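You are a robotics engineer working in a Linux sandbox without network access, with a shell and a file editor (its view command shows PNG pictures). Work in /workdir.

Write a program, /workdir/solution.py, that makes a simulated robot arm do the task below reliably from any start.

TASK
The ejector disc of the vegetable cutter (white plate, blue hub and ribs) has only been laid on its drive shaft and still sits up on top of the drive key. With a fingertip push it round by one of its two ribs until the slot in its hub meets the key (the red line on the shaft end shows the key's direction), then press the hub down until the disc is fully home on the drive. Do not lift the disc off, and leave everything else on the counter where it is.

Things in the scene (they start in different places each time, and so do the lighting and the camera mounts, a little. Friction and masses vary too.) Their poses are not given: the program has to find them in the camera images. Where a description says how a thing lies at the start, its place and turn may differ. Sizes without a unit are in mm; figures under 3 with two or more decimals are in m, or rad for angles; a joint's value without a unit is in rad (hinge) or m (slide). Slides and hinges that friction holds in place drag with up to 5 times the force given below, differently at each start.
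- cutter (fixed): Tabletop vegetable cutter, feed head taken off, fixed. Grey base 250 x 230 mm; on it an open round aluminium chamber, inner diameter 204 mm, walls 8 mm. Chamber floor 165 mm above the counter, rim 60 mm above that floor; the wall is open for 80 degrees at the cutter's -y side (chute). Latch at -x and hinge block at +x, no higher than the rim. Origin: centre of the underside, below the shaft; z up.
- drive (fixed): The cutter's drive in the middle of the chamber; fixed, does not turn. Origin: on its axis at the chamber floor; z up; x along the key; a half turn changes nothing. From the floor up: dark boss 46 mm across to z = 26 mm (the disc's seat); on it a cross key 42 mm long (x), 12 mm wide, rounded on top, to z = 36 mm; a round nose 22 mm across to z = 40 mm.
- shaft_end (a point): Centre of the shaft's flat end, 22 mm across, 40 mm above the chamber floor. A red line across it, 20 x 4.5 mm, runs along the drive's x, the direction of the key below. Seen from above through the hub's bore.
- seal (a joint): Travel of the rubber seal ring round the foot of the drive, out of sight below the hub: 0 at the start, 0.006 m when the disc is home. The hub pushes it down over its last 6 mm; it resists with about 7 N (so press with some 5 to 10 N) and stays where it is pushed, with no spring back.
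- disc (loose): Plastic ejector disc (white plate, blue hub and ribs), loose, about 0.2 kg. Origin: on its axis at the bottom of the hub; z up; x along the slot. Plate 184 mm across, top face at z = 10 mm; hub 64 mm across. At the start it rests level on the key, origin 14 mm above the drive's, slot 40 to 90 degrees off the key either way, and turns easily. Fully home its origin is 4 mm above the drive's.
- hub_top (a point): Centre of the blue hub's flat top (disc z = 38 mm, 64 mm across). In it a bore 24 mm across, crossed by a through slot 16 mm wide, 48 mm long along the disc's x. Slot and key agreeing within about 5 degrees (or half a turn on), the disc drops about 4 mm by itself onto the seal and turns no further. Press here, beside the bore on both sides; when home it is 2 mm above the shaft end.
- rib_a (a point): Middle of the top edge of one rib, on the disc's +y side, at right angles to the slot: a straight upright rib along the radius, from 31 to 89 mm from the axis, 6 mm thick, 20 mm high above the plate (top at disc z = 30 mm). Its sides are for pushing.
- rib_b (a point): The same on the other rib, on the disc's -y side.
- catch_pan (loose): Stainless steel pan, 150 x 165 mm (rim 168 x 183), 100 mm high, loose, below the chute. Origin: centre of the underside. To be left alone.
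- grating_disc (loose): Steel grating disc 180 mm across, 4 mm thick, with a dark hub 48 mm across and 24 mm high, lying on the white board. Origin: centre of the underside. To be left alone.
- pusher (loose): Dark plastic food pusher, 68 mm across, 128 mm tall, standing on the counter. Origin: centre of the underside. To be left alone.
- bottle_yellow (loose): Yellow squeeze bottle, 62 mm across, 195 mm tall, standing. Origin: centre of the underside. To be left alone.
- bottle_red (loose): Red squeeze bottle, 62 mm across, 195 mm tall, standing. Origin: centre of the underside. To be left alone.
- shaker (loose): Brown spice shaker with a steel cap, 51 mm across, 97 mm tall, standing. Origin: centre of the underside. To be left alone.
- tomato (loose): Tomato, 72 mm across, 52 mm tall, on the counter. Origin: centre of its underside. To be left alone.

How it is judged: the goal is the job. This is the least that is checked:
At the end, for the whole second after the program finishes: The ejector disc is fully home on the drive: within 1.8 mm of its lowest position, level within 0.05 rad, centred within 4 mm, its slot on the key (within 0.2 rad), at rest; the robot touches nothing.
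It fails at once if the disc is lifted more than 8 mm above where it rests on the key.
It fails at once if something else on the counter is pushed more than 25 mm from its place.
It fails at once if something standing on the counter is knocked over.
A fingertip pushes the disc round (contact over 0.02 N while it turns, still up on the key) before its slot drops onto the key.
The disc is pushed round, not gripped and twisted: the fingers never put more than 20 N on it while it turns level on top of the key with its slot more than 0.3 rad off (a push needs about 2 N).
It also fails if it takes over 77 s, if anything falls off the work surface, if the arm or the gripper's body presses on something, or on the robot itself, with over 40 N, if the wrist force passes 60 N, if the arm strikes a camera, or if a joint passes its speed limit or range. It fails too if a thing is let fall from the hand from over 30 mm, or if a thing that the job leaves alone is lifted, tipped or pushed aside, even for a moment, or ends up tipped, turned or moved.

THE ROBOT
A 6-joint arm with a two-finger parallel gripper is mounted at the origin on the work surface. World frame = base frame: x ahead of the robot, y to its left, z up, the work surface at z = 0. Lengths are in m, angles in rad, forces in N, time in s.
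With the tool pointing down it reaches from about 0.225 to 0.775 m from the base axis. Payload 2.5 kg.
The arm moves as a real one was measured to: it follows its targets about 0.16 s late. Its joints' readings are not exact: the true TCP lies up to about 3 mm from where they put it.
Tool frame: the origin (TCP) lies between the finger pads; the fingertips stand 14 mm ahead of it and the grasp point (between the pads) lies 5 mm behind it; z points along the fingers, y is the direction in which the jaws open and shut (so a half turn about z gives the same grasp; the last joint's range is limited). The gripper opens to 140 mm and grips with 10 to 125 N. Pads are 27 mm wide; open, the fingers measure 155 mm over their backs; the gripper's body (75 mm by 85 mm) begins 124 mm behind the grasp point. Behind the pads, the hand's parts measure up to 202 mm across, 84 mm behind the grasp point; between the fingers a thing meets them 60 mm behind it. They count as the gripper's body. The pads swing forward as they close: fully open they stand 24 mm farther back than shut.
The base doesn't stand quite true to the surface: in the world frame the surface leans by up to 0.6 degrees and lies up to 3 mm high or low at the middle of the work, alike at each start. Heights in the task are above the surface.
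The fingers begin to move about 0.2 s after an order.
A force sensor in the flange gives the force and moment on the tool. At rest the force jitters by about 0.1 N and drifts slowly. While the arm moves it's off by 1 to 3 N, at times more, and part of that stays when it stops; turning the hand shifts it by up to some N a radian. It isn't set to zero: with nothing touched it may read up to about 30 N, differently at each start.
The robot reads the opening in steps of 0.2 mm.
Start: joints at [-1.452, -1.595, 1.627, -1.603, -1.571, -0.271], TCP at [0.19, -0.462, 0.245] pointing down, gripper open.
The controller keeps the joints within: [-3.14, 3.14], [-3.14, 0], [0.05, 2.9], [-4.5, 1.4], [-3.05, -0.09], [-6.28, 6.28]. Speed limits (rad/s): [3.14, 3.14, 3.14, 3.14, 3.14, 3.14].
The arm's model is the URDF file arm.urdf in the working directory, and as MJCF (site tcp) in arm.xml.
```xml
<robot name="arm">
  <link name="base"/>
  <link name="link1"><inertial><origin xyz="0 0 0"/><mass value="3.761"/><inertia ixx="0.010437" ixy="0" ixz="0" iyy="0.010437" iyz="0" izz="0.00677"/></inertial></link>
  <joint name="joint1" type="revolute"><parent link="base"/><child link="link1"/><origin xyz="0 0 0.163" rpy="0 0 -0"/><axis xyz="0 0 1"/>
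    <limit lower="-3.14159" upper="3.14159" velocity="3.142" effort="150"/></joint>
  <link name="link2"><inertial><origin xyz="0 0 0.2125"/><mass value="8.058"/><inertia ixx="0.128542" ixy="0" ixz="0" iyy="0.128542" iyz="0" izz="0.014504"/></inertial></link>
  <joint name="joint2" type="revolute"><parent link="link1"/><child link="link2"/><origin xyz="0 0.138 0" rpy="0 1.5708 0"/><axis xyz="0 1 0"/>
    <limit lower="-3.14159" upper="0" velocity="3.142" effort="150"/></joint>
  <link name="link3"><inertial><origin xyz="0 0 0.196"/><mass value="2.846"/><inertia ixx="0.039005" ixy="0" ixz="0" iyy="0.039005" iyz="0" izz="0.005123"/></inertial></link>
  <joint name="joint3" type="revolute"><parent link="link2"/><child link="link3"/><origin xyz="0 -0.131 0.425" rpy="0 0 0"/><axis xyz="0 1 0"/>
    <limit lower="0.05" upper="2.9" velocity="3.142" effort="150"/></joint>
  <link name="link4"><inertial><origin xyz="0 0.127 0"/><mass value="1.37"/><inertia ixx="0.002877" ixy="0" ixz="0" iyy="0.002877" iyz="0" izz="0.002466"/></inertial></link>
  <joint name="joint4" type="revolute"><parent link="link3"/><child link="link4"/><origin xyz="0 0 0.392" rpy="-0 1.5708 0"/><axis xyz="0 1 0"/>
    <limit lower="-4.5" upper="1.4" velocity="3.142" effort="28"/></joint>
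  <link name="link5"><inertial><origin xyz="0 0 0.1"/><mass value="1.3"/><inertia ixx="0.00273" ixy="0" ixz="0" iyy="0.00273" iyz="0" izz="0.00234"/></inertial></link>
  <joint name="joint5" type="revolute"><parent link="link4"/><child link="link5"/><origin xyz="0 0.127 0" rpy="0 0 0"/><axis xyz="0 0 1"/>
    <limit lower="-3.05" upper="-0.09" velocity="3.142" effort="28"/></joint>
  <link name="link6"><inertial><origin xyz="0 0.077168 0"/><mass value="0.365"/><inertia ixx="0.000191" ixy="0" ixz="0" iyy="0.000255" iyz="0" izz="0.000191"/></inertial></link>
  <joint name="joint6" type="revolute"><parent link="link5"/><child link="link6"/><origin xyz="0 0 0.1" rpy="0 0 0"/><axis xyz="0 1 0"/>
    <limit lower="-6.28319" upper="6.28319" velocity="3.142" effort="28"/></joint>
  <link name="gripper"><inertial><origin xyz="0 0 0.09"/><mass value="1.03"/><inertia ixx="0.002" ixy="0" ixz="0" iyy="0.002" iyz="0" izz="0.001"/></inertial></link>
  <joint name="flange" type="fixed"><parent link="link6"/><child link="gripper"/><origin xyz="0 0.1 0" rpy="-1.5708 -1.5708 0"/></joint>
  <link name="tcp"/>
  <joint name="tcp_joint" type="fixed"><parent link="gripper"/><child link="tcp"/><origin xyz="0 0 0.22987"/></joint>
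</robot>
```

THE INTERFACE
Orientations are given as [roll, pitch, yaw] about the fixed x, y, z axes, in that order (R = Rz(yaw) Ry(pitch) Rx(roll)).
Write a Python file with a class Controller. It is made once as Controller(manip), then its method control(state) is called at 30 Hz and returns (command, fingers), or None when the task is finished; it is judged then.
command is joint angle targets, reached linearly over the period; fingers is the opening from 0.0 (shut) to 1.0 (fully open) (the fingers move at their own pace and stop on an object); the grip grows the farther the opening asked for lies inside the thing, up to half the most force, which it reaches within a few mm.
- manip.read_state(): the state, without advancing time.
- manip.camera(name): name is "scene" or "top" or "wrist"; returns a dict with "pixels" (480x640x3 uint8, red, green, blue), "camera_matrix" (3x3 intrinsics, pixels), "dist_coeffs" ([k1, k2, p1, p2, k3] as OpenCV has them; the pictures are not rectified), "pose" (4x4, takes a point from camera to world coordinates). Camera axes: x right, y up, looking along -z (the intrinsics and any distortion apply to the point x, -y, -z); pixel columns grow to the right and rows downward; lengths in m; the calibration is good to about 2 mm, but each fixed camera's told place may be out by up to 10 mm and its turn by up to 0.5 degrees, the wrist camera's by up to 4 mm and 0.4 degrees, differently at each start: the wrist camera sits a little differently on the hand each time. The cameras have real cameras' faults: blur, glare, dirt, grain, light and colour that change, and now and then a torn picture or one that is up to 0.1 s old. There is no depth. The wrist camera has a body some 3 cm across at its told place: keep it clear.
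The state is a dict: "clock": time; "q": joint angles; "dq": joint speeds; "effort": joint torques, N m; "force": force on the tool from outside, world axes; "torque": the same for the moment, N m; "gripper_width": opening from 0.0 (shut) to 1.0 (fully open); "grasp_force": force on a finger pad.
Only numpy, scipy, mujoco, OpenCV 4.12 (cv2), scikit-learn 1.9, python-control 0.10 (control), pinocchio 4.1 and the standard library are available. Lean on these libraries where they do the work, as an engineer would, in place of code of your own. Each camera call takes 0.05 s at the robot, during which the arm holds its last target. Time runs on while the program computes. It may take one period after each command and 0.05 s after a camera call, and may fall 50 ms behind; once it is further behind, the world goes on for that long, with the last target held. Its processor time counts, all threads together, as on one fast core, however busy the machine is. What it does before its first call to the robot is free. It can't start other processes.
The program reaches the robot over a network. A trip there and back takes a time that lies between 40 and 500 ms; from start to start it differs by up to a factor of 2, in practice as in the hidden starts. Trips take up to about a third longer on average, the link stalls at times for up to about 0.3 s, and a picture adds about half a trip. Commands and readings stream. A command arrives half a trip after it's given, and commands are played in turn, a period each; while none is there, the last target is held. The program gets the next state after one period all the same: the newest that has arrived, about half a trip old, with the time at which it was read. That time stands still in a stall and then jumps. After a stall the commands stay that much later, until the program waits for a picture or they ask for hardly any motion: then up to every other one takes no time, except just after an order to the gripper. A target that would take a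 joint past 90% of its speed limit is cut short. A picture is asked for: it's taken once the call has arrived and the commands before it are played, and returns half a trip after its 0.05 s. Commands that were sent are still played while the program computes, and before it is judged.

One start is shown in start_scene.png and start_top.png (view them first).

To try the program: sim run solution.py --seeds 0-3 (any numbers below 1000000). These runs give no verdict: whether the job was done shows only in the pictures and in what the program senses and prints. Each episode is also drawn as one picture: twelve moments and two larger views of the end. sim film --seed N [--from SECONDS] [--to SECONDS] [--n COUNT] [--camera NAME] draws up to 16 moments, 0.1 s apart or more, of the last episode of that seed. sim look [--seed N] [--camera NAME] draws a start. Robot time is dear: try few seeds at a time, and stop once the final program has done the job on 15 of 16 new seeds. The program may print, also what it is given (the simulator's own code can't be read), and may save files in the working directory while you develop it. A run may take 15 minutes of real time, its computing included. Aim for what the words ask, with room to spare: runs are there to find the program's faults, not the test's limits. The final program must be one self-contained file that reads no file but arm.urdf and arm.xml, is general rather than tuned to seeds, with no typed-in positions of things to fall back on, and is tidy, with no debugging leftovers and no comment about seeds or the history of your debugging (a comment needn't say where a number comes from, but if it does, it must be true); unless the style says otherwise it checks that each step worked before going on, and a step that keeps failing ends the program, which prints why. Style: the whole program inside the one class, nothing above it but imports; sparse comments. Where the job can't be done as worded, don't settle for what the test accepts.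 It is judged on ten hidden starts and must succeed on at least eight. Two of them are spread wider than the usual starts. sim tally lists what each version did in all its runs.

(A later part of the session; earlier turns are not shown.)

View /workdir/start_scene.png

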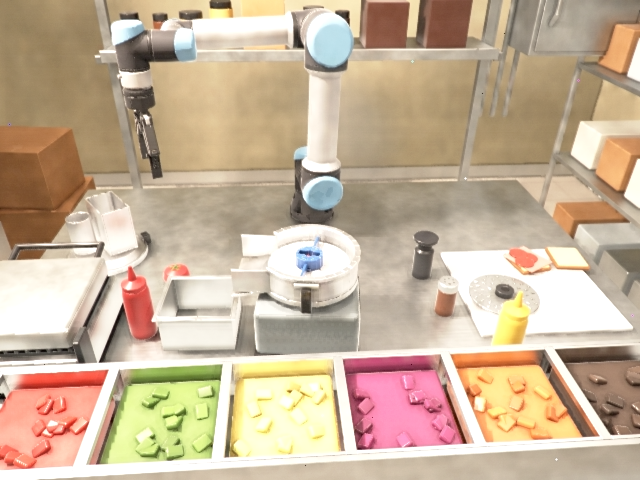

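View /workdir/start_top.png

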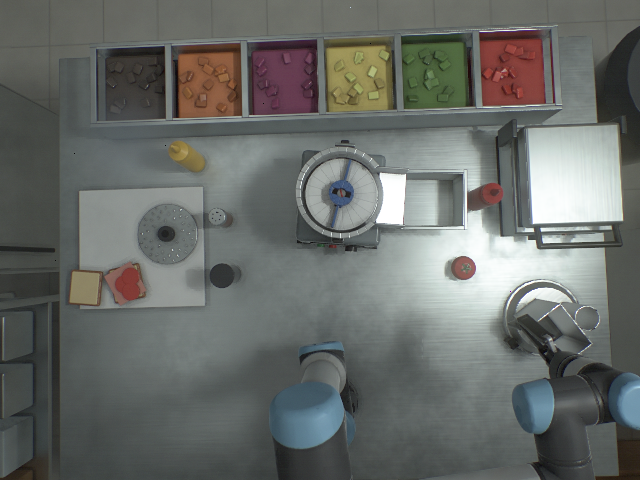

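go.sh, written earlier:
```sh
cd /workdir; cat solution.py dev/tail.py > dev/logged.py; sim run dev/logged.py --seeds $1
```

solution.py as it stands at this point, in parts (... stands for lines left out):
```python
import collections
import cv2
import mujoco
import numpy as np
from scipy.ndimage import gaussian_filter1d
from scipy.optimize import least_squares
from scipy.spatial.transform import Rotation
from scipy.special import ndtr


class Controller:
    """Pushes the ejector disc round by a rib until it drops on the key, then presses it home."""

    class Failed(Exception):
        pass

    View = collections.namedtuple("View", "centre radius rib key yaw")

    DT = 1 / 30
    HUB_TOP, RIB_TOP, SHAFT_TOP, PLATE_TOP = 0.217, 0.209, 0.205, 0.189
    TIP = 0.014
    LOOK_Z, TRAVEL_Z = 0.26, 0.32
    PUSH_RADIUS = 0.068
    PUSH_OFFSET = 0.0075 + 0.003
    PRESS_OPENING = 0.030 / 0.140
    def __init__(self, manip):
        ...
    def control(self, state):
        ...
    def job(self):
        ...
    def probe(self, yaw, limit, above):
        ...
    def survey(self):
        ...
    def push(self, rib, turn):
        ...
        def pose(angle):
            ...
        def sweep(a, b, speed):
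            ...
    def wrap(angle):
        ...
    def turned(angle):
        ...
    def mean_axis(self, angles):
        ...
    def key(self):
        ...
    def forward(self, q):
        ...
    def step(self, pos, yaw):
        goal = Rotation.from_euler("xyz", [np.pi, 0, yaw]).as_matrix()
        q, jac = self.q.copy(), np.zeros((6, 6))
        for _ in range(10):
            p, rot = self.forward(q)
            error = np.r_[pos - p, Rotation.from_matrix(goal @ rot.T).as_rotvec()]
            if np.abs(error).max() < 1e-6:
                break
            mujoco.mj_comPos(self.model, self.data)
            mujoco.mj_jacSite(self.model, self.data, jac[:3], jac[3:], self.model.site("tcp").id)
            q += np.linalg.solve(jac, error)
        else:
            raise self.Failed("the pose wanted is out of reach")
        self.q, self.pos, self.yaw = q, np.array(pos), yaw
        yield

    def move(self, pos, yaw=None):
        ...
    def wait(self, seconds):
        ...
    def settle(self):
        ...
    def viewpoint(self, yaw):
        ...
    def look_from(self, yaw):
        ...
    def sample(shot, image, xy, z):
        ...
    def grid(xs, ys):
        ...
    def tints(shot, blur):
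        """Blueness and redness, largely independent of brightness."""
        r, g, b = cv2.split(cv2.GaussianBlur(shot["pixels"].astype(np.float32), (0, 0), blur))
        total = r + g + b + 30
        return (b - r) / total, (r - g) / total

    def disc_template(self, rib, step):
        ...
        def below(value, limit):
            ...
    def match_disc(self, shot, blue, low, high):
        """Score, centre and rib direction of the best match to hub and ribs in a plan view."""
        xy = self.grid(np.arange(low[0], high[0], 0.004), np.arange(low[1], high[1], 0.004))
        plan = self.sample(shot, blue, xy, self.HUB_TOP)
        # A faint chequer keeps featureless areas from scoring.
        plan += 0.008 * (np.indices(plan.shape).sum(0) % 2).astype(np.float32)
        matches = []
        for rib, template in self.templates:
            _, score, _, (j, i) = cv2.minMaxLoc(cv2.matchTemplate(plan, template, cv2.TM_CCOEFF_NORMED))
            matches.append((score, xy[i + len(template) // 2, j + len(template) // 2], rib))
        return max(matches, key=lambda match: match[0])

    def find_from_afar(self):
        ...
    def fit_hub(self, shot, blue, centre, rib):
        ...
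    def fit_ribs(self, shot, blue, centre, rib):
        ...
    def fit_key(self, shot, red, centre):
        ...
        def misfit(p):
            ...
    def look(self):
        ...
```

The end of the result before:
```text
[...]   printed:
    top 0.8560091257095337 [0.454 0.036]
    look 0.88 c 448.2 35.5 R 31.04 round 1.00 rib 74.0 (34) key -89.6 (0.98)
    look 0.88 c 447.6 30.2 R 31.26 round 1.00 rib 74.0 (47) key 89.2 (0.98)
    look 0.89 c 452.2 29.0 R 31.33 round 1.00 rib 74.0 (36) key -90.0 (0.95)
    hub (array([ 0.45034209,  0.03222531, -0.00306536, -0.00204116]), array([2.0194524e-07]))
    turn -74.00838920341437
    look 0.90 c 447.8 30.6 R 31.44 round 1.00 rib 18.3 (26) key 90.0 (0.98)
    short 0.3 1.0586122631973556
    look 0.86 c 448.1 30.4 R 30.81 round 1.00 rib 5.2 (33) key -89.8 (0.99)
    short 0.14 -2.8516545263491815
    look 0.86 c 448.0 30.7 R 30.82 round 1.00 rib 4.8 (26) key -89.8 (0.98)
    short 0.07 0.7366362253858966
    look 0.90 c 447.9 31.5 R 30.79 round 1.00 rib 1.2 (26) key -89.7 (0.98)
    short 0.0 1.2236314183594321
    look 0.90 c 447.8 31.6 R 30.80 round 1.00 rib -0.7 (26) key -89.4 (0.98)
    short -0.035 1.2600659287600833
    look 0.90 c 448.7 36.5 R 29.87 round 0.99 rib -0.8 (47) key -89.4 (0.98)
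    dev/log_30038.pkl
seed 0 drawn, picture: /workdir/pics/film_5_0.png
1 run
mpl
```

```bash
cd /workdir; cat > dev/pl.py <<'E'
import sys,pickle,numpy as np,cv2
import matplotlib; matplotlib.use('Agg'); import matplotlib.pyplot as P
shots,L=pickle.load(open(sys.argv[1],'rb'))
t=L[:,0]; F=L[:,8:11]-L[0,8:11]
f,a=P.subplots(4,1,figsize=(16,14))
a[0].plot(t,L[:,3]*1e3,t,L[:,7]*1e3); a[0].set_ylim(205,245); a[0].grid()
a[1].plot(t,F); a[1].grid(); a[1].set_ylim(-8,10)
a[2].plot(t,L[:,14]*140,t,np.degrees(L[:,4])); a[2].grid()
a[3].plot(L[:,7]*1e3,F[:,2],'.-',L[:,3]*1e3,F[:,2],'-'); a[3].set_xlim(212,238); a[3].grid()
P.tight_layout(); P.savefig('dev/o.png',dpi=90)
w=[s['pixels'] for s in shots if s['name']=='wrist'][1:]
while len(w)%3: w.append(w[0]*0)
cv2.imwrite('dev/w.png',np.vstack([np.hstack(w[i:i+3]) for i in range(0,len(w),3)])[...,::-1])
E
python3 dev/pl.py dev/log_30038.pkl
```

View /workdir/dev/o.png

View /workdir/dev/w.png

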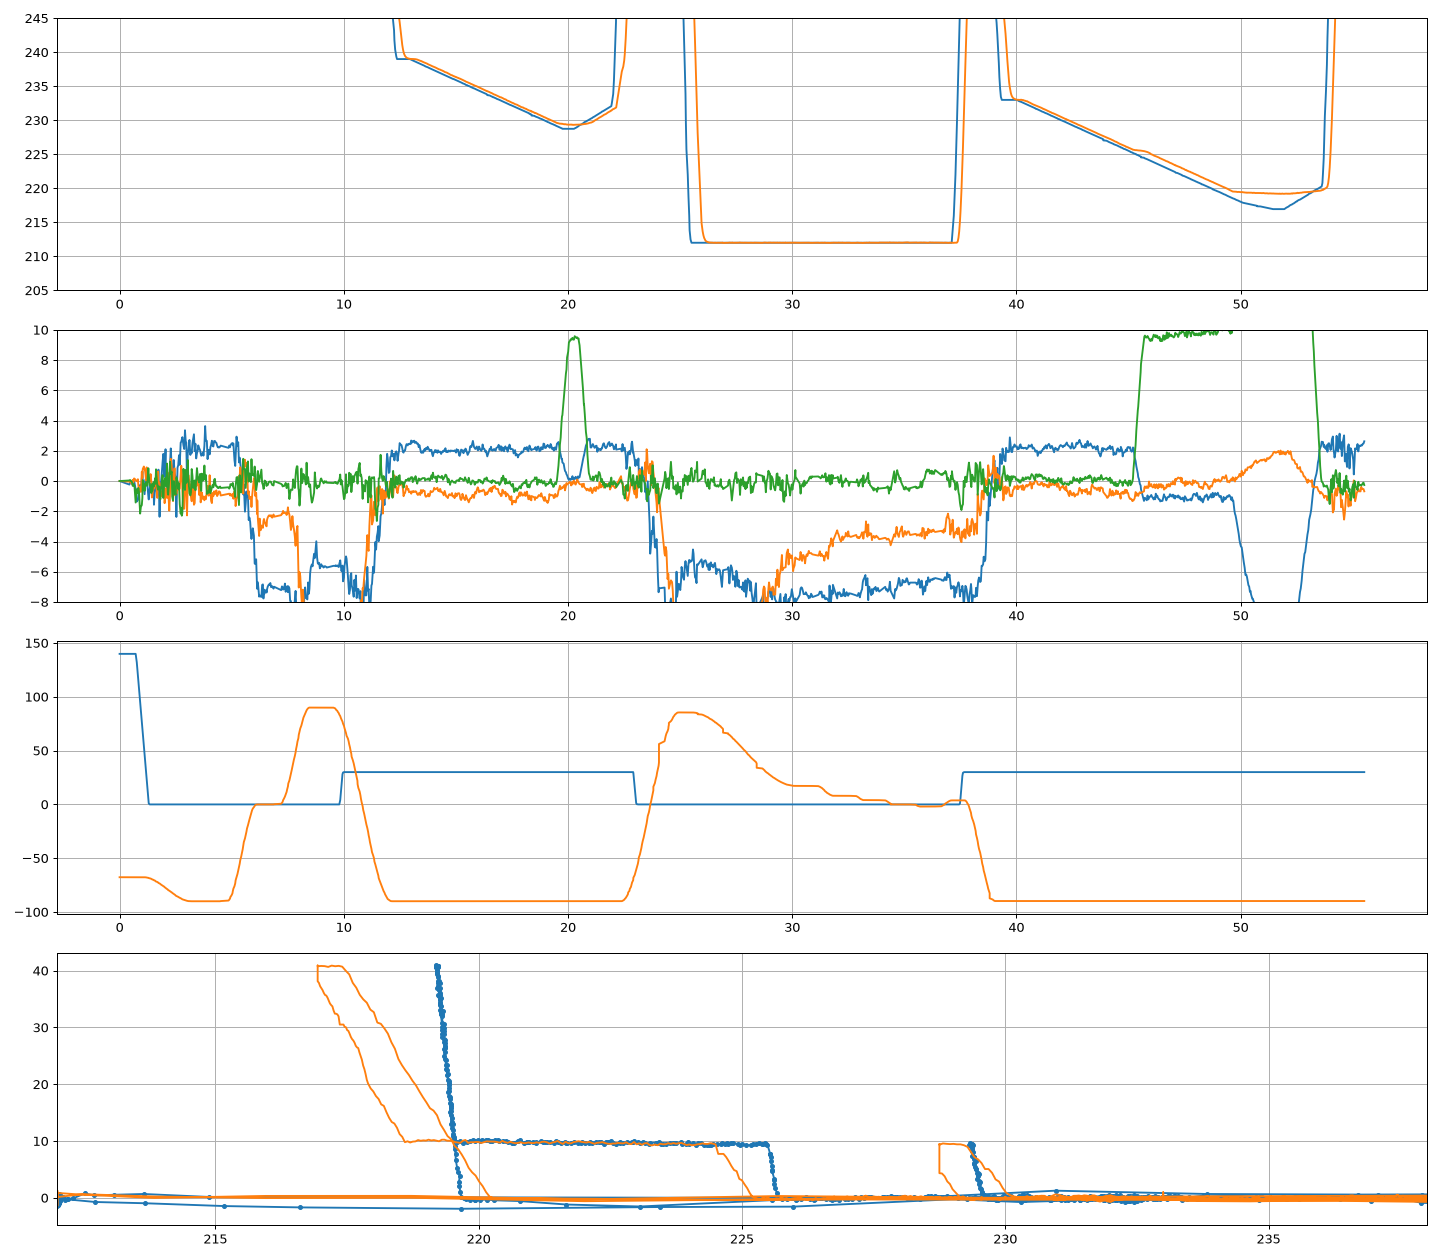

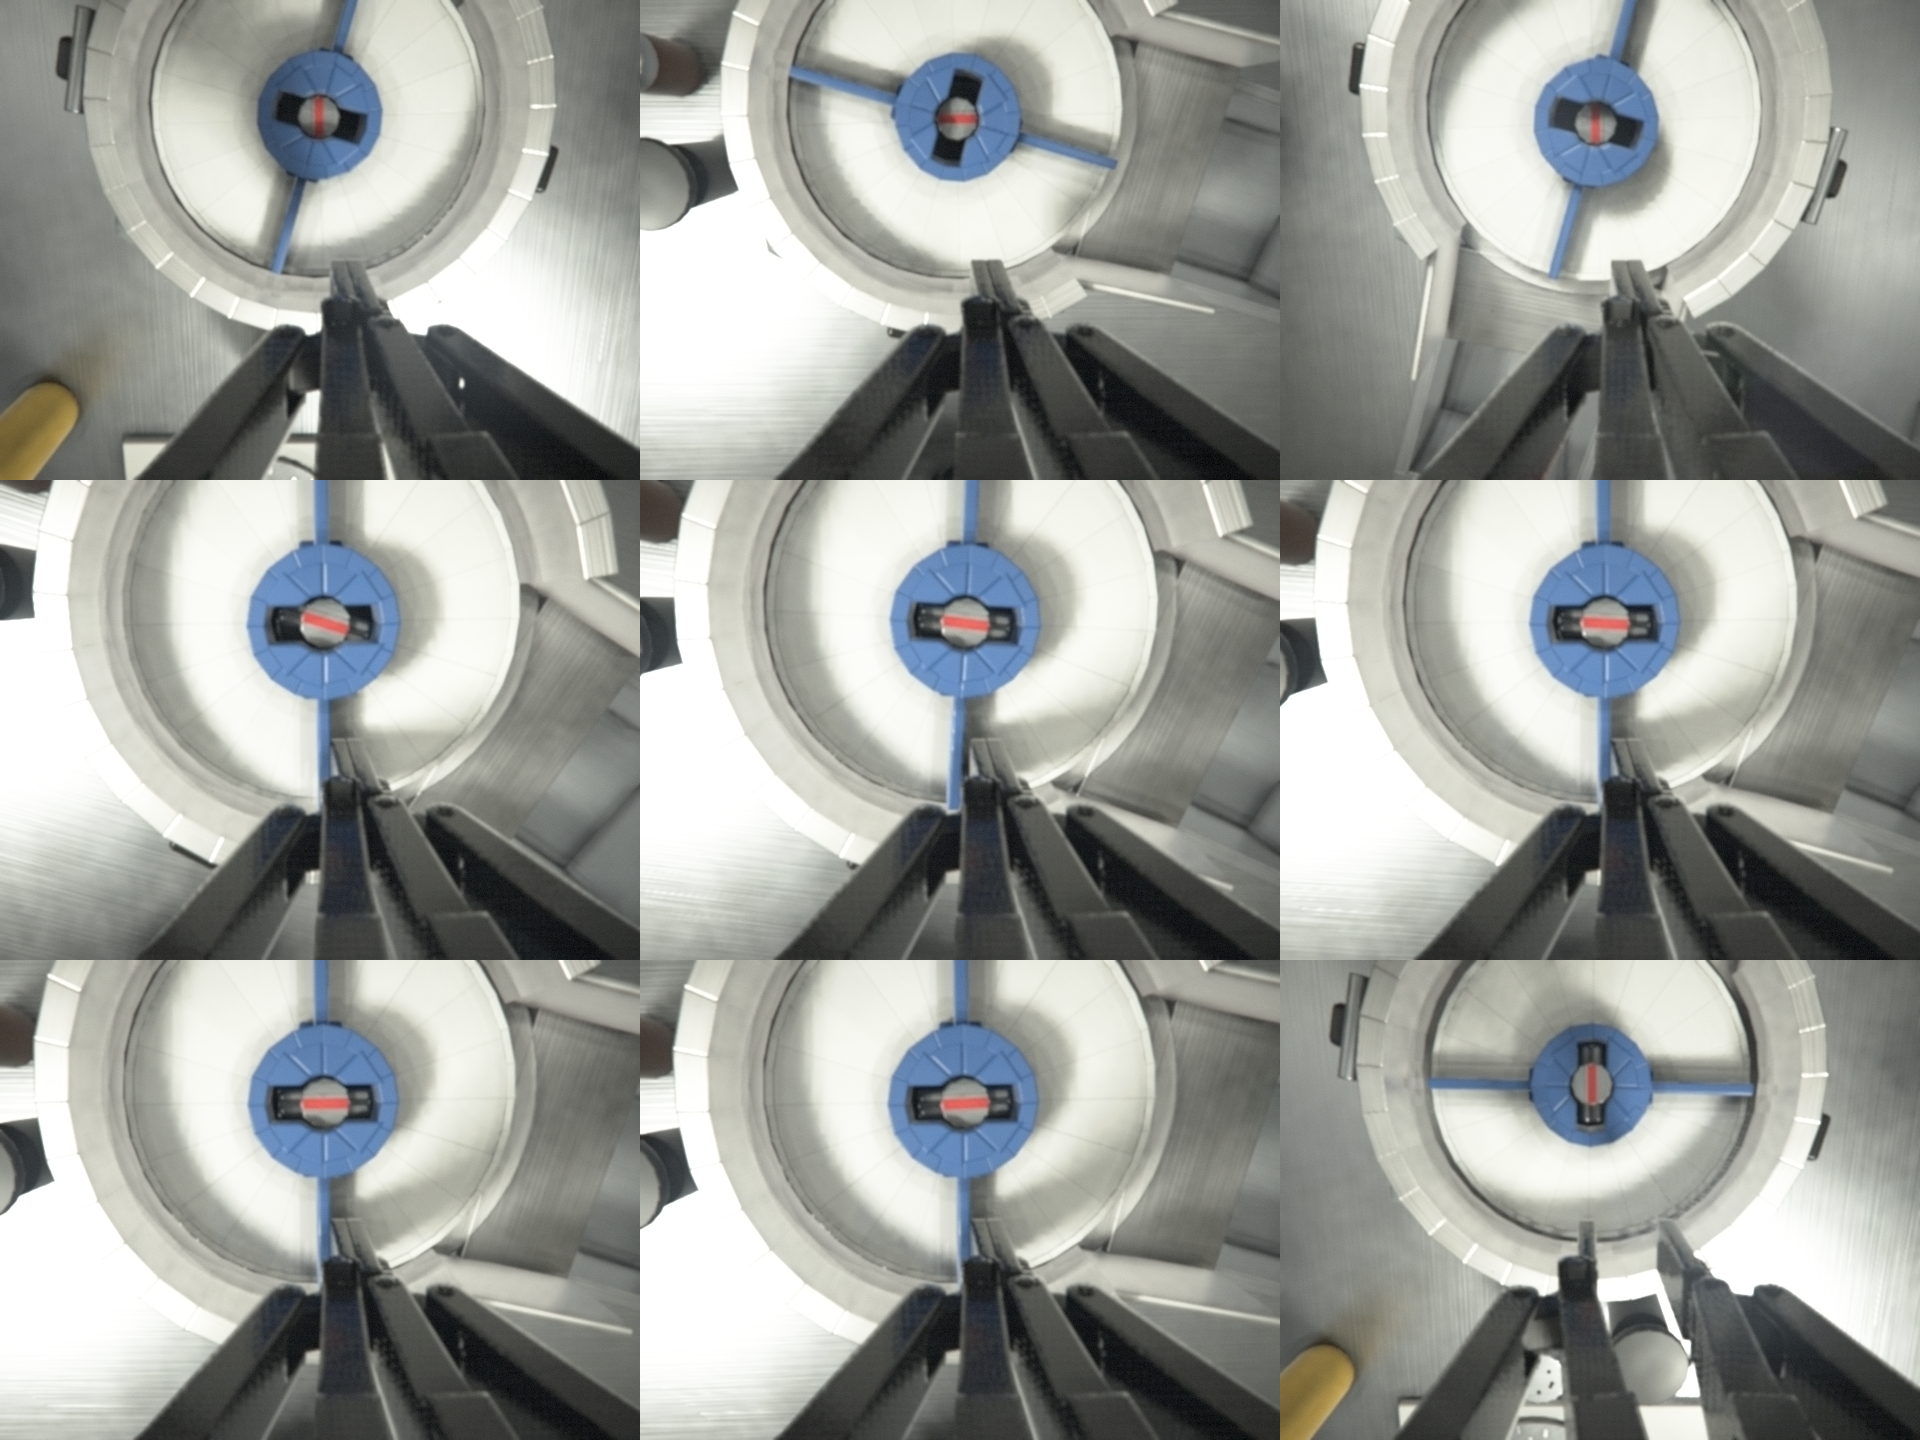

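```bash
cd /workdir; cat > solution.py <<'E'
import collections

import cv2
import mujoco
import numpy as np
from scipy.ndimage import gaussian_filter1d
from scipy.optimize import least_squares
from scipy.spatial.transform import Rotation
from scipy.special import ndtr


class Controller:
    """Pushes the ejector disc round by a rib until it drops on the key, then presses it home."""

    class Failed(Exception):
        pass

    View = collections.namedtuple("View", "centre rib key yaw")

    DT = 1 / 30
    DEADLINE = 72.0
    SEARCH_AREA = (0.15, -0.6), (0.87, 0.6)
    PLAN_STEP = 0.004

    # Heights above the counter while the disc is up on the key.
    HUB_TOP, RIB_TOP, SHAFT_TOP, PLATE_TOP = 0.217, 0.209, 0.205, 0.189

    FINGERTIP = 0.014
    LOOK_Z, TRAVEL_Z = 0.26, 0.32
    PUSH_Z = PLATE_TOP + FINGERTIP + 0.008
    PUSH_RADIUS = 0.068
    PUSH_OFFSET = 0.0075 + 0.003  # one finger's thickness and half a rib's
    ALIGNED = np.radians(4)
    PRESS_OPENING = 0.030 / 0.140
    SEATING_TRAVEL = 0.0053  # of the seal's 6 mm
    PRESS_LIMIT = 45.0  # the seal may drag with up to 35 N

    def __init__(self, manip):
        cv2.setNumThreads(1)
        self.manip = manip
        self.model = mujoco.MjModel.from_xml_path("arm.xml")
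        self.data = mujoco.MjData(self.model)
        self.templates = [(rib, self.disc_template(rib)) for rib in np.arange(18) * np.pi / 18]
        self.forces = collections.deque(maxlen=6)
        self.fingers = 0.0
        self.keys = []
        self.first_touch = None
        self.steps = self.run()

    def control(self, state):
        self.state = state
        self.forces.append(np.array(state["force"]))
        try:
            next(self.steps)
        except StopIteration:
            return None
        return self.q.copy(), self.fingers

    # The job: each step is a generator that yields once per control period.

    def run(self):
        self.q = np.array(self.state["q"])
        self.pos, rot = self.forward(self.q)
        self.yaw = np.arctan2(rot[1, 0], rot[0, 0])
        try:
            for _ in self.job():
                if self.state["clock"] > self.DEADLINE:
                    raise self.Failed("out of time")
                yield
            print("Done: the disc is home.")
        except self.Failed as reason:
            print(f"Stopped: {reason}.")
        yield from self.lift()
        yield from self.settle()

    def job(self):
        yield from self.approach()
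        rib = yield from self.survey()
        for _ in range(2):
            yield from self.align(rib)
            if (yield from self.press()):
                return
            yield from self.lift()
            rib = (yield from self.look_from(self.yaw)).rib
        raise self.Failed("the disc does not go home under the press")

    def approach(self):
        self.hub = self.find_from_afar()
        camera = self.manip.camera("wrist")["pose"][:2, 3]
        self.camera_place = self.turned(-self.yaw) @ (camera - self.pos[:2])
        yield from self.move([*self.pos[:2], self.TRAVEL_Z])
        yield from self.move([*self.viewpoint(-np.pi / 2), self.TRAVEL_Z], -np.pi / 2)

    def survey(self):
        """Locates the hub from three turns of the hand, which cancels the camera's mounting error."""
        for sense in (1, -1):
            views = []
            for yaw in sense * np.array([-np.pi / 2, 0, np.pi / 2]):
                views.append((yield from self.look_from(yaw)))
                self.hub = np.mean([view.centre for view in views], axis=0)
            rows = np.vstack([np.hstack([np.eye(2), self.turned(view.yaw)]) for view in views])
            centres = np.concatenate([view.centre for view in views])
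            fit = np.linalg.lstsq(rows, centres, rcond=None)[0]
            if np.abs(rows @ fit - centres).max() < 0.002:
                self.hub = fit[:2]
                return self.median_axis([view.rib for view in views])
        raise self.Failed("the wrist pictures disagree on where the hub is")

    def align(self, rib):
        for pushes in range(4):
            turn = self.turn_left(rib)
            print(f"Slot is {np.degrees(turn):.1f} degrees from the key.")
            if abs(turn) < self.ALIGNED:
                return
            if pushes < 3:
                yield from self.push(rib, turn)
                rib = (yield from self.look_from(self.yaw)).rib
        raise self.Failed("the slot does not come onto the key")

    def turn_left(self, rib):
        return self.wrap(self.median_axis(self.keys) - rib - np.pi / 2)

    def push(self, rib, turn):
        """Pushes the rib nearer the robot with the shut fingertips, the camera looking down on the hub."""
        sense = np.sign(turn)
        rib = np.pi + self.wrap(rib + turn / 2) - turn / 2
        at = rib - sense * 0.2
        self.fingers = 0.0
        pos, yaw = self.push_pose(at, sense)
        yield from self.move([*pos[:2], self.LOOK_Z], yaw)
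        yield from self.move([*pos[:2], self.HUB_TOP + self.FINGERTIP])
        yield from self.settle()
        zero = self.force()
        yield from self.move(pos)
        yield from self.settle()
        if (self.force() - zero)[2] > 5:
            raise self.Failed("the fingertips landed on something beside the rib")

        # A long push pauses short of the key, so that the rest is measured with the finger on the rib.
        left = sense * 0.3 if abs(turn) > 0.45 else 0.0
        goal = rib + turn - left
        for _ in range(4):
            at = yield from self.sweep(at, goal, sense)
            if at != goal:
                break
            yield from self.settle()
            view = self.look()
            if view:
                left = self.turn_left(view.rib)
            if sense * left < 0.025:
                break
            goal, left = at + left, 0.0
        yield from self.move(*self.push_pose(at - sense * 0.1, sense))
        yield from self.lift()

    def push_pose(self, rib, sense):
        xy = self.hub + self.turned(rib) @ [self.PUSH_RADIUS, -sense * self.PUSH_OFFSET]
        return np.array([*xy, self.PUSH_Z]), rib - np.pi

    def sweep(self, start, goal, sense):
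        """Carries the fingertips round the hub; returns the angle reached, short of the goal if blocked."""
        zero = self.force()
        for share in self.ease(max(abs(goal - start) / 0.3, 3 * np.sqrt(abs(goal - start)))):
            at = start + share * (goal - start)
            yield from self.step(*self.push_pose(at, sense))
            # The sensor's zero shifts as the hand turns.
            if np.linalg.norm(self.force(3) - zero) > 7 + 8 * abs(at - start):
                return at
        return goal

    def press(self):
        """Presses either side of the bore; the disc is home if the seal's travel ends on a hard stop."""
        self.fingers = self.PRESS_OPENING
        yaw = self.wrap(self.median_axis(self.keys))
        yield from self.move([*self.hub, self.LOOK_Z], yaw)
        yield from self.move([*self.hub, self.HUB_TOP + self.FINGERTIP + 0.005])
        yield from self.settle()
        zero, clock, trace = self.force(), None, []
        while self.pos[2] > self.HUB_TOP + self.FINGERTIP - 0.025:
            if self.state["clock"] == clock:  # no fresh reading: hold
                yield
                continue
            clock = self.state["clock"]
            load = self.force(2) - zero
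            z = self.forward(self.state["q"])[0][2]
            if self.first_touch is None and load[2] > 3:
                self.first_touch = z
            elif not trace or max(force for _, force in trace) < 4:
                pass
            travel = 0.0 if self.first_touch is None else self.first_touch - z
            trace.append((z, load[2]))
            drag = np.median([force for height, force in trace if 0.0004 < height - z < 0.0012] or [0.0])
            at_limit = np.linalg.norm(load) > self.PRESS_LIMIT
            if at_limit or (travel > self.SEATING_TRAVEL and load[2] > drag + 6):
                print(f"Pressed {travel * 1000:.1f} mm against {drag:.0f} N, stopped at {load[2]:.0f} N.")
                return travel > self.SEATING_TRAVEL
            speed = 0.0008 if travel > 0.0045 else np.interp(load[2], [5, 30], [0.0025, 0.0008])
            yield from self.step(self.pos - [0, 0, speed * self.DT], self.yaw)
        raise self.Failed("the fingertips found no hub to press")

    # Motion

    def force(self, samples=6):
        return np.mean(list(self.forces)[-samples:], axis=0)

    def forward(self, q):
        self.data.qpos[:] = q
        mujoco.mj_kinematics(self.model, self.data)
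        site = self.data.site("tcp")
        return site.xpos.copy(), site.xmat.reshape(3, 3).copy()

    def step(self, pos, yaw):
        """Commands one period's target, with the tool pointing down."""
        goal = Rotation.from_euler("xyz", [np.pi, 0, yaw]).as_matrix()
        q, jac = self.q.copy(), np.zeros((6, 6))
        for _ in range(10):
            here, rot = self.forward(q)
            error = np.r_[pos - here, Rotation.from_matrix(goal @ rot.T).as_rotvec()]
            if np.abs(error).max() < 1e-6:
                break
            mujoco.mj_comPos(self.model, self.data)
            mujoco.mj_jacSite(self.model, self.data, jac[:3], jac[3:], self.model.site("tcp").id)
            q += np.linalg.solve(jac, error)
        if np.abs(error).max() > 1e-4 or np.abs(q - self.q).max() > 2.8 * self.DT:
            raise self.Failed("the pose wanted is out of reach")
        self.q, self.pos, self.yaw = q, np.array(pos), yaw
        yield

    def ease(self, seconds):
        u = np.linspace(0, 1, int(seconds / self.DT) + 2)[1:]
        return u * u * (3 - 2 * u)

    def move(self, pos, yaw=None):
        start, start_yaw = self.pos, self.yaw
        way, spin = np.array(pos) - start, 0.0 if yaw is None else yaw - start_yaw
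        length = np.linalg.norm(way)
        for share in self.ease(max(length / 0.25, 3 * np.sqrt(length), abs(spin) / 1.1, np.sqrt(abs(spin)))):
            yield from self.step(start + share * way, start_yaw + share * spin)

    def lift(self):
        yield from self.move([*self.pos[:2], max(self.pos[2], self.LOOK_Z)])

    def settle(self):
        for _ in range(45):
            yield
            if np.abs(self.state["q"] - self.q).max() < 0.001:
                break
        for _ in range(self.forces.maxlen):
            yield

    # Geometry

    @staticmethod
    def wrap(angle):
        """The angle modulo a half turn, nearest zero."""
        return (angle + np.pi / 2) % np.pi - np.pi / 2

    @staticmethod
    def turned(angle):
        return np.array([[np.cos(angle), -np.sin(angle)], [np.sin(angle), np.cos(angle)]])

    @staticmethod
    def grid(xs, ys):
        return np.dstack(np.meshgrid(xs, ys, indexing="ij"))

    def median_axis(self, angles):
        rough = np.angle(np.exp(2j * np.array(angles)).sum()) / 2
        return rough + np.median(self.wrap(np.array(angles) - rough))

    # Vision

    def find_from_afar(self):
        matches = []
        for name in ("top", "top", "scene", "top", "scene"):
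            shot = self.manip.camera(name)
            matches.append(self.match_disc(shot, self.tints(shot)[0], *self.SEARCH_AREA))
            if matches[-1][0] > 0.7:
                break
        score, centre, _ = max(matches, key=lambda match: match[0])
        if score < 0.5:
            raise self.Failed("the fixed cameras do not show the disc")
        return centre

    def viewpoint(self, yaw, shift=(0.0, 0.0)):
        return self.hub - self.turned(yaw) @ (self.camera_place + shift)

    def look_from(self, yaw):
        """Looks down the bore, stepping aside if glare or dirt spoils the picture."""
        for shift in ((0.0, 0.0), (0.015, 0.045), (0.015, -0.045), (0.06, 0.0)):
            yield from self.move([*self.viewpoint(yaw, shift), self.LOOK_Z], yaw)
            yield from self.settle()
            view = self.look()
            if view and (view.key is not None or len(self.keys) >= 3):
                return view
        raise self.Failed("the wrist camera cannot make out the hub, ribs and red line")

    def look(self):
        for _ in range(2):
            shot = self.manip.camera("wrist")
            blue, red = self.tints(shot)
            score, centre, rib = self.match_disc(shot, blue, self.hub - 0.14, self.hub + 0.14)
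            if score < 0.55:
                continue
            for _ in range(2):
                centre, round_share = self.fit_hub(shot, blue, centre, rib)
                rib, rib_points = self.fit_ribs(shot, blue, centre, rib)
            if round_share < 0.7 or rib_points < 12:
                continue
            key = self.fit_key(shot, red, centre)
            if key is not None:
                self.keys.append(key)
            return self.View(centre, rib, key, self.yaw)
        return None

    @staticmethod
    def tints(shot):
        """Blueness and redness, largely independent of brightness."""
        r, g, b = cv2.split(cv2.GaussianBlur(shot["pixels"].astype(np.float32), (0, 0), 0.9))
        total = r + g + b + 30
        return (b - r) / total, (r - g) / total

    @staticmethod
    def sample(shot, image, xy, z):
        """The image's values at a grid of world points at height z."""
        pose, K = shot["pose"], shot["camera_matrix"]
        k1, k2, p1, p2, k3 = shot["dist_coeffs"]
        local = (np.dstack([xy, np.full(xy.shape[:2], z)]) - pose[:3, 3]) @ pose[:3, :3]
        a, b = -local[..., 0] / local[..., 2], local[..., 1] / local[..., 2]
        r2 = a * a + b * b
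        radial = 1 + r2 * (k1 + r2 * (k2 + r2 * k3))
        u = K[0, 0] * (a * radial + 2 * p1 * a * b + p2 * (r2 + 2 * a * a)) + K[0, 2]
        v = K[1, 1] * (b * radial + 2 * p2 * a * b + p1 * (r2 + 2 * b * b)) + K[1, 2]
        return cv2.remap(image, u.astype(np.float32), v.astype(np.float32), cv2.INTER_LINEAR)

    def disc_template(self, rib):
        ticks = np.arange(-18, 19) * self.PLAN_STEP
        along, across = np.abs(self.grid(ticks, ticks) @ self.turned(rib)).transpose(2, 0, 1)
        radius = np.hypot(along, across)

        def below(value, limit):
            return ndtr((limit - value) / (0.7 * self.PLAN_STEP))

        slot = below(across, 0.024) * below(along, 0.008)
        hub = below(radius, 0.032) * below(0.012, radius) * (1 - slot)
        ribs = (below(across, 0.003) - below(across, -0.003)) * below(0.031, radius)
        return np.maximum(hub, ribs).astype(np.float32)

    def match_disc(self, shot, blue, low, high):
        """Score, centre and rib direction of the best match to hub and ribs in a plan view."""
        xy = self.grid(np.arange(low[0], high[0], self.PLAN_STEP), np.arange(low[1], high[1], self.PLAN_STEP))
        plan = self.sample(shot, blue, xy, self.HUB_TOP)
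        # A faint chequer keeps featureless areas from scoring.
        plan += 0.008 * (np.indices(plan.shape).sum(0) % 2).astype(np.float32)
        matches = []
        for rib, template in self.templates:
            _, score, _, (j, i) = cv2.minMaxLoc(cv2.matchTemplate(plan, template, cv2.TM_CCOEFF_NORMED))
            matches.append((score, xy[i + len(template) // 2, j + len(template) // 2], rib))
        return max(matches, key=lambda match: match[0])

    def fit_hub(self, shot, blue, centre, rib):
        """The centre of a circle fitted (in mm) to the hub's edge, and the share of the edge that fits."""
        angles = np.linspace(0, 2 * np.pi, 96, endpoint=False)
        angles = angles[np.abs(self.wrap(angles - rib)) > 0.4]
        rays, radii = np.c_[np.cos(angles), np.sin(angles)], np.arange(24, 41, 0.2)
        profiles = self.sample(shot, blue, centre + rays[:, None] * radii[:, None] / 1000, self.HUB_TOP)
        edges = rays * radii[gaussian_filter1d(profiles, 4, order=1).argmin(1)][:, None]
        fit = least_squares(lambda p: np.linalg.norm(edges - p[:2], axis=1) - p[2], [0, 0, 32],
                            loss="soft_l1", f_scale=0.3)
        return centre + fit.x[:2] / 1000, np.mean(np.abs(fit.fun) < 1)

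    def fit_ribs(self, shot, blue, centre, rib):
        """The direction of a line fitted (in mm) to the ribs and the hub's centre, and how many points fit."""
        along, across = np.r_[-84:-39:2, 40:85:2], np.arange(-16, 16, 0.2)
        xy = centre + self.grid(along, across) @ self.turned(rib).T / 1000
        profiles = self.sample(shot, blue, xy, self.RIB_TOP)
        ridge = gaussian_filter1d(profiles, 8) - gaussian_filter1d(profiles, 30)
        seen = ridge.max(1) > 0.45 * np.percentile(ridge.max(1), 85)
        along, middle = along[seen], across[ridge.argmax(1)][seen]
        fit = least_squares(lambda p: np.r_[p[0] * along + p[1] - middle, 4 * p[1]], [0, 0],
                            loss="soft_l1", f_scale=0.2)
        return rib + np.arctan(fit.x[0]), np.sum(np.abs(fit.fun) < 0.8)

    def fit_key(self, shot, red, centre):
        """The direction of the red line on the shaft end, or None if it is not clear."""
        ticks = np.arange(-10.5, 10.6, 0.5)
        xy = self.grid(ticks, ticks)
        inside = np.linalg.norm(xy, axis=2) < 10.5
        redness = self.sample(shot, red, centre + xy / 1000, self.SHAFT_TOP)[inside]
        xy = xy[inside]
        backdrop = np.linalg.qr(np.c_[np.ones(len(xy)), xy, (xy ** 2).sum(1)])[0]

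        def normalised(values):
            values = values - backdrop @ (backdrop.T @ values)
            return values / (np.linalg.norm(values) + 1e-9)

        def misfit(p):
            across = xy @ [-np.sin(p[0]), np.cos(p[0])] - p[1]
            return normalised(ndtr(2.25 - across) - ndtr(-2.25 - across)) - normalised(redness)

        start = min(([angle, 0.0] for angle in np.arange(0, np.pi, 0.2)), key=lambda p: np.linalg.norm(misfit(p)))
        fit = least_squares(misfit, start, max_nfev=15)
        return fit.x[0] if fit.cost < 0.35 else None
E
python3 - <<'E'
s=open('/workdir/solution.py').read()
s=s.replace('''            elif not trace or max(force for _, force in trace) < 4:
                pass
''','''            if self.first_touch is not None and z > self.first_touch - 0.002 and load[2] < 1.5:
                self.first_touch = None  # only sensor noise
''')
open('/workdir/solution.py','w').write(s)
E
cat >> dev/tail.py <<'E'
    def look(s):
        v=_Base.look(s)
        print('  t %.1f'%s.state['clock'], v and 'c %.1f %.1f rib %.1f key %s'%(*(v.centre*1e3), np.degrees(s.wrap(v.rib)), None if v.key is None else round(np.degrees(s.wrap(v.key)),1)))
        return v
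E
bash dev/go.sh 1-4
```

```text
seed 1: ran (38.78 s, 0.3 s of it while the program computed)
  peaks (forces smoothed over 0.04 s; joint_speed as a share of its limit): {'wrist_N': 17.49, 'joint_speed': 0.58}
  printed:
      t 5.4 c 553.2 37.6 rib -8.5 key -12.2
      t 7.8 c 549.6 36.5 rib -8.5 key -11.8
      t 10.2 c 550.2 32.6 rib -8.6 key -11.9
    Slot is 86.6 degrees from the key.
      t 19.6 c 549.8 32.9 rib 60.1 key -12.1
      t 22.1 c 549.9 33.0 rib 78.1 key -12.4
      t 24.5 c 550.6 32.9 rib 78.1 key -12.3
    Slot is -0.2 degrees from the key.
    Pressed 6.1 mm against 10 N, stopped at 16 N.
    Done: the disc is home.
    dev/log_6580.pkl
seed 2: ran (36.91 s, 0.27 s of it while the program computed)
  peaks (forces smoothed over 0.04 s; joint_speed as a share of its limit): {'wrist_N': 17.97, 'joint_speed': 0.6}
  printed:
      t 4.9 c 461.1 -65.4 rib 61.6 key 73.0
      t 7.4 c 460.0 -71.9 rib 61.7 key 72.9
      t 9.8 c 465.7 -72.7 rib 61.7 key 73.5
    Slot is -78.7 degrees from the key.
      t 17.6 c 460.0 -70.2 rib 0.9 key 72.6
      t 20.1 c 460.0 -69.0 rib -17.0 key 73.1
      t 22.3 c 460.0 -69.9 rib -17.0 key 72.9
    Slot is -0.1 degrees from the key.
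    Pressed 6.1 mm against 9 N, stopped at 15 N.
    Done: the disc is home.
    dev/log_2288.pkl
seed 3: ran (42.29 s, 0.57 s of it while the program computed)
  peaks (forces smoothed over 0.04 s; joint_speed as a share of its limit): {'wrist_N': 18.46, 'joint_speed': 0.58}
  printed:
      t 5.1 c 513.6 -138.5 rib 62.7 key 60.9
      t 7.8 c 514.2 -140.6 rib 62.6 key 61.2
      t 10.4 c 515.8 -139.8 rib 62.6 key 61.1
    Slot is 88.5 degrees from the key.
      t 21.9 c 512.3 -140.0 rib -46.8 key 61.5
      t 24.6 c 513.3 -140.2 rib -28.7 key 61.0
      t 27.1 c 513.1 -140.6 rib -28.9 key 61.2
    Slot is 0.0 degrees from the key.
    Pressed 6.1 mm against 9 N, stopped at 15 N.
    Done: the disc is home.
    dev/log_26039.pkl
seed 4: ran (38.6 s, 0.6 s of it while the program computed)
  peaks (forces smoothed over 0.04 s; joint_speed as a share of its limit): {'wrist_N': 17.71, 'joint_speed': 0.57}
  printed:
      t 6.1 c 604.7 78.9 rib 41.2 key 43.7
      t 8.5 c 606.2 77.6 rib 41.1 key 43.2
      t 10.9 c 607.0 78.6 rib 41.1 key 43.0
    Slot is -87.9 degrees from the key.
      t 19.5 c 606.1 78.9 rib -28.6 key 42.9
      t 22.0 c 606.5 78.3 rib -47.0 key 42.8
      t 24.1 c 606.4 78.6 rib -47.1 key 43.5
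    Slot is 0.3 degrees from the key.
    Pressed 6.1 mm against 9 N, stopped at 15 N.
    Done: the disc is home.
    dev/log_67402.pkl
seed 1 drawn, picture: /workdir/pics/film_9_1.png
seed 2 drawn, picture: /workdir/pics/film_9_2.png
seed 3 drawn, picture: /workdir/pics/film_9_3.png
seed 4 drawn, picture: /workdir/pics/film_9_4.png
4 run
```

View /workdir/pics/film_9_3.png

```bash
cd /workdir; python3 dev/pl.py dev/log_26039.pkl; sim film --seed 3 --from 14 --to 40 --n 16 --camera wrist
```

View /workdir/dev/o.png

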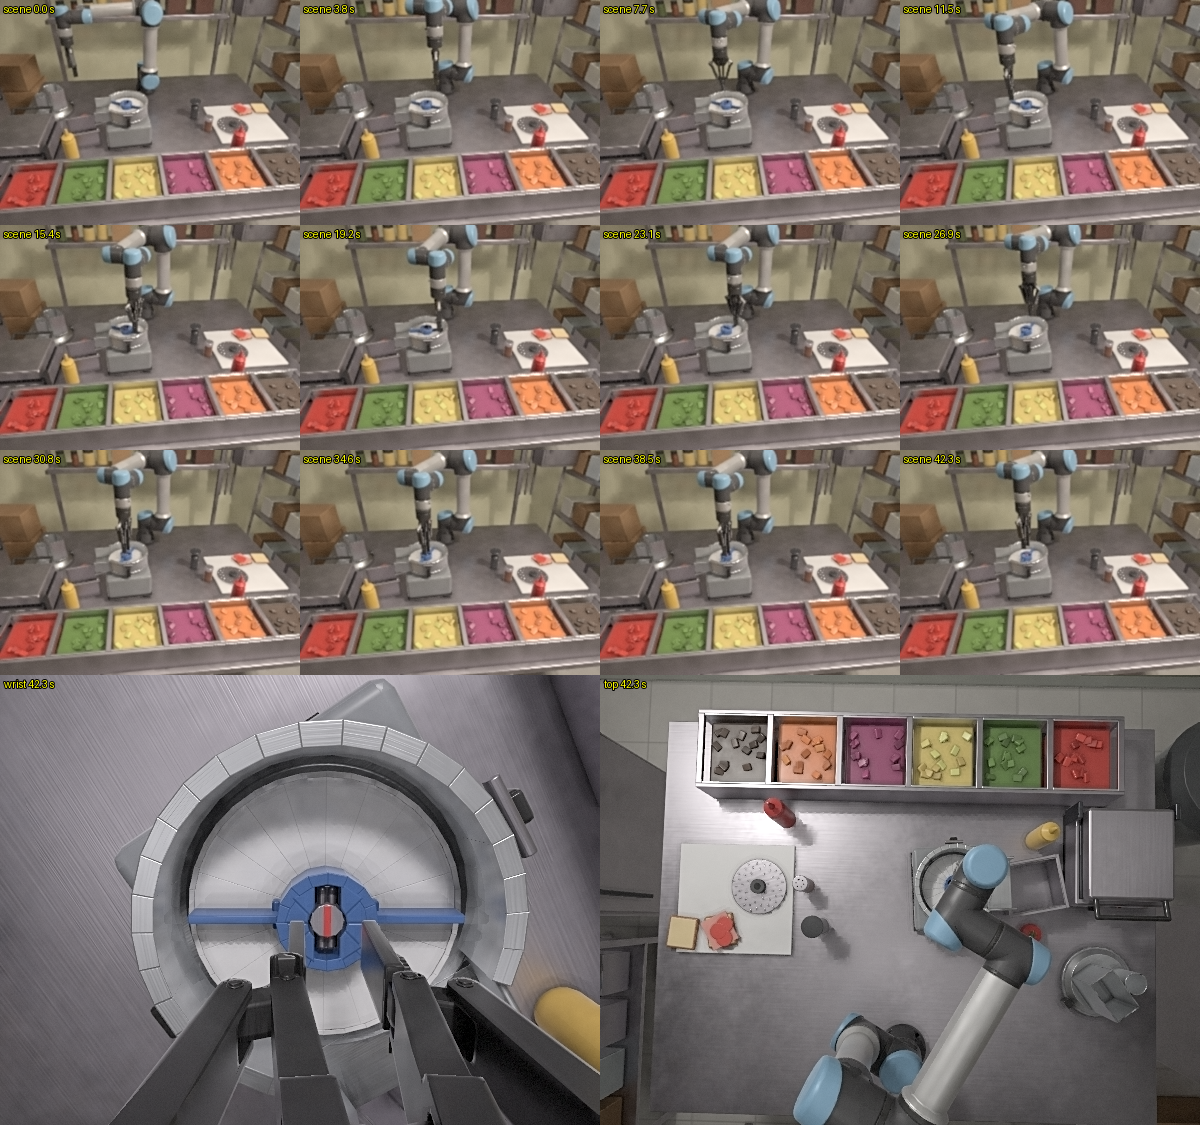

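```text
picture: /workdir/pics/part_0_3.png
```

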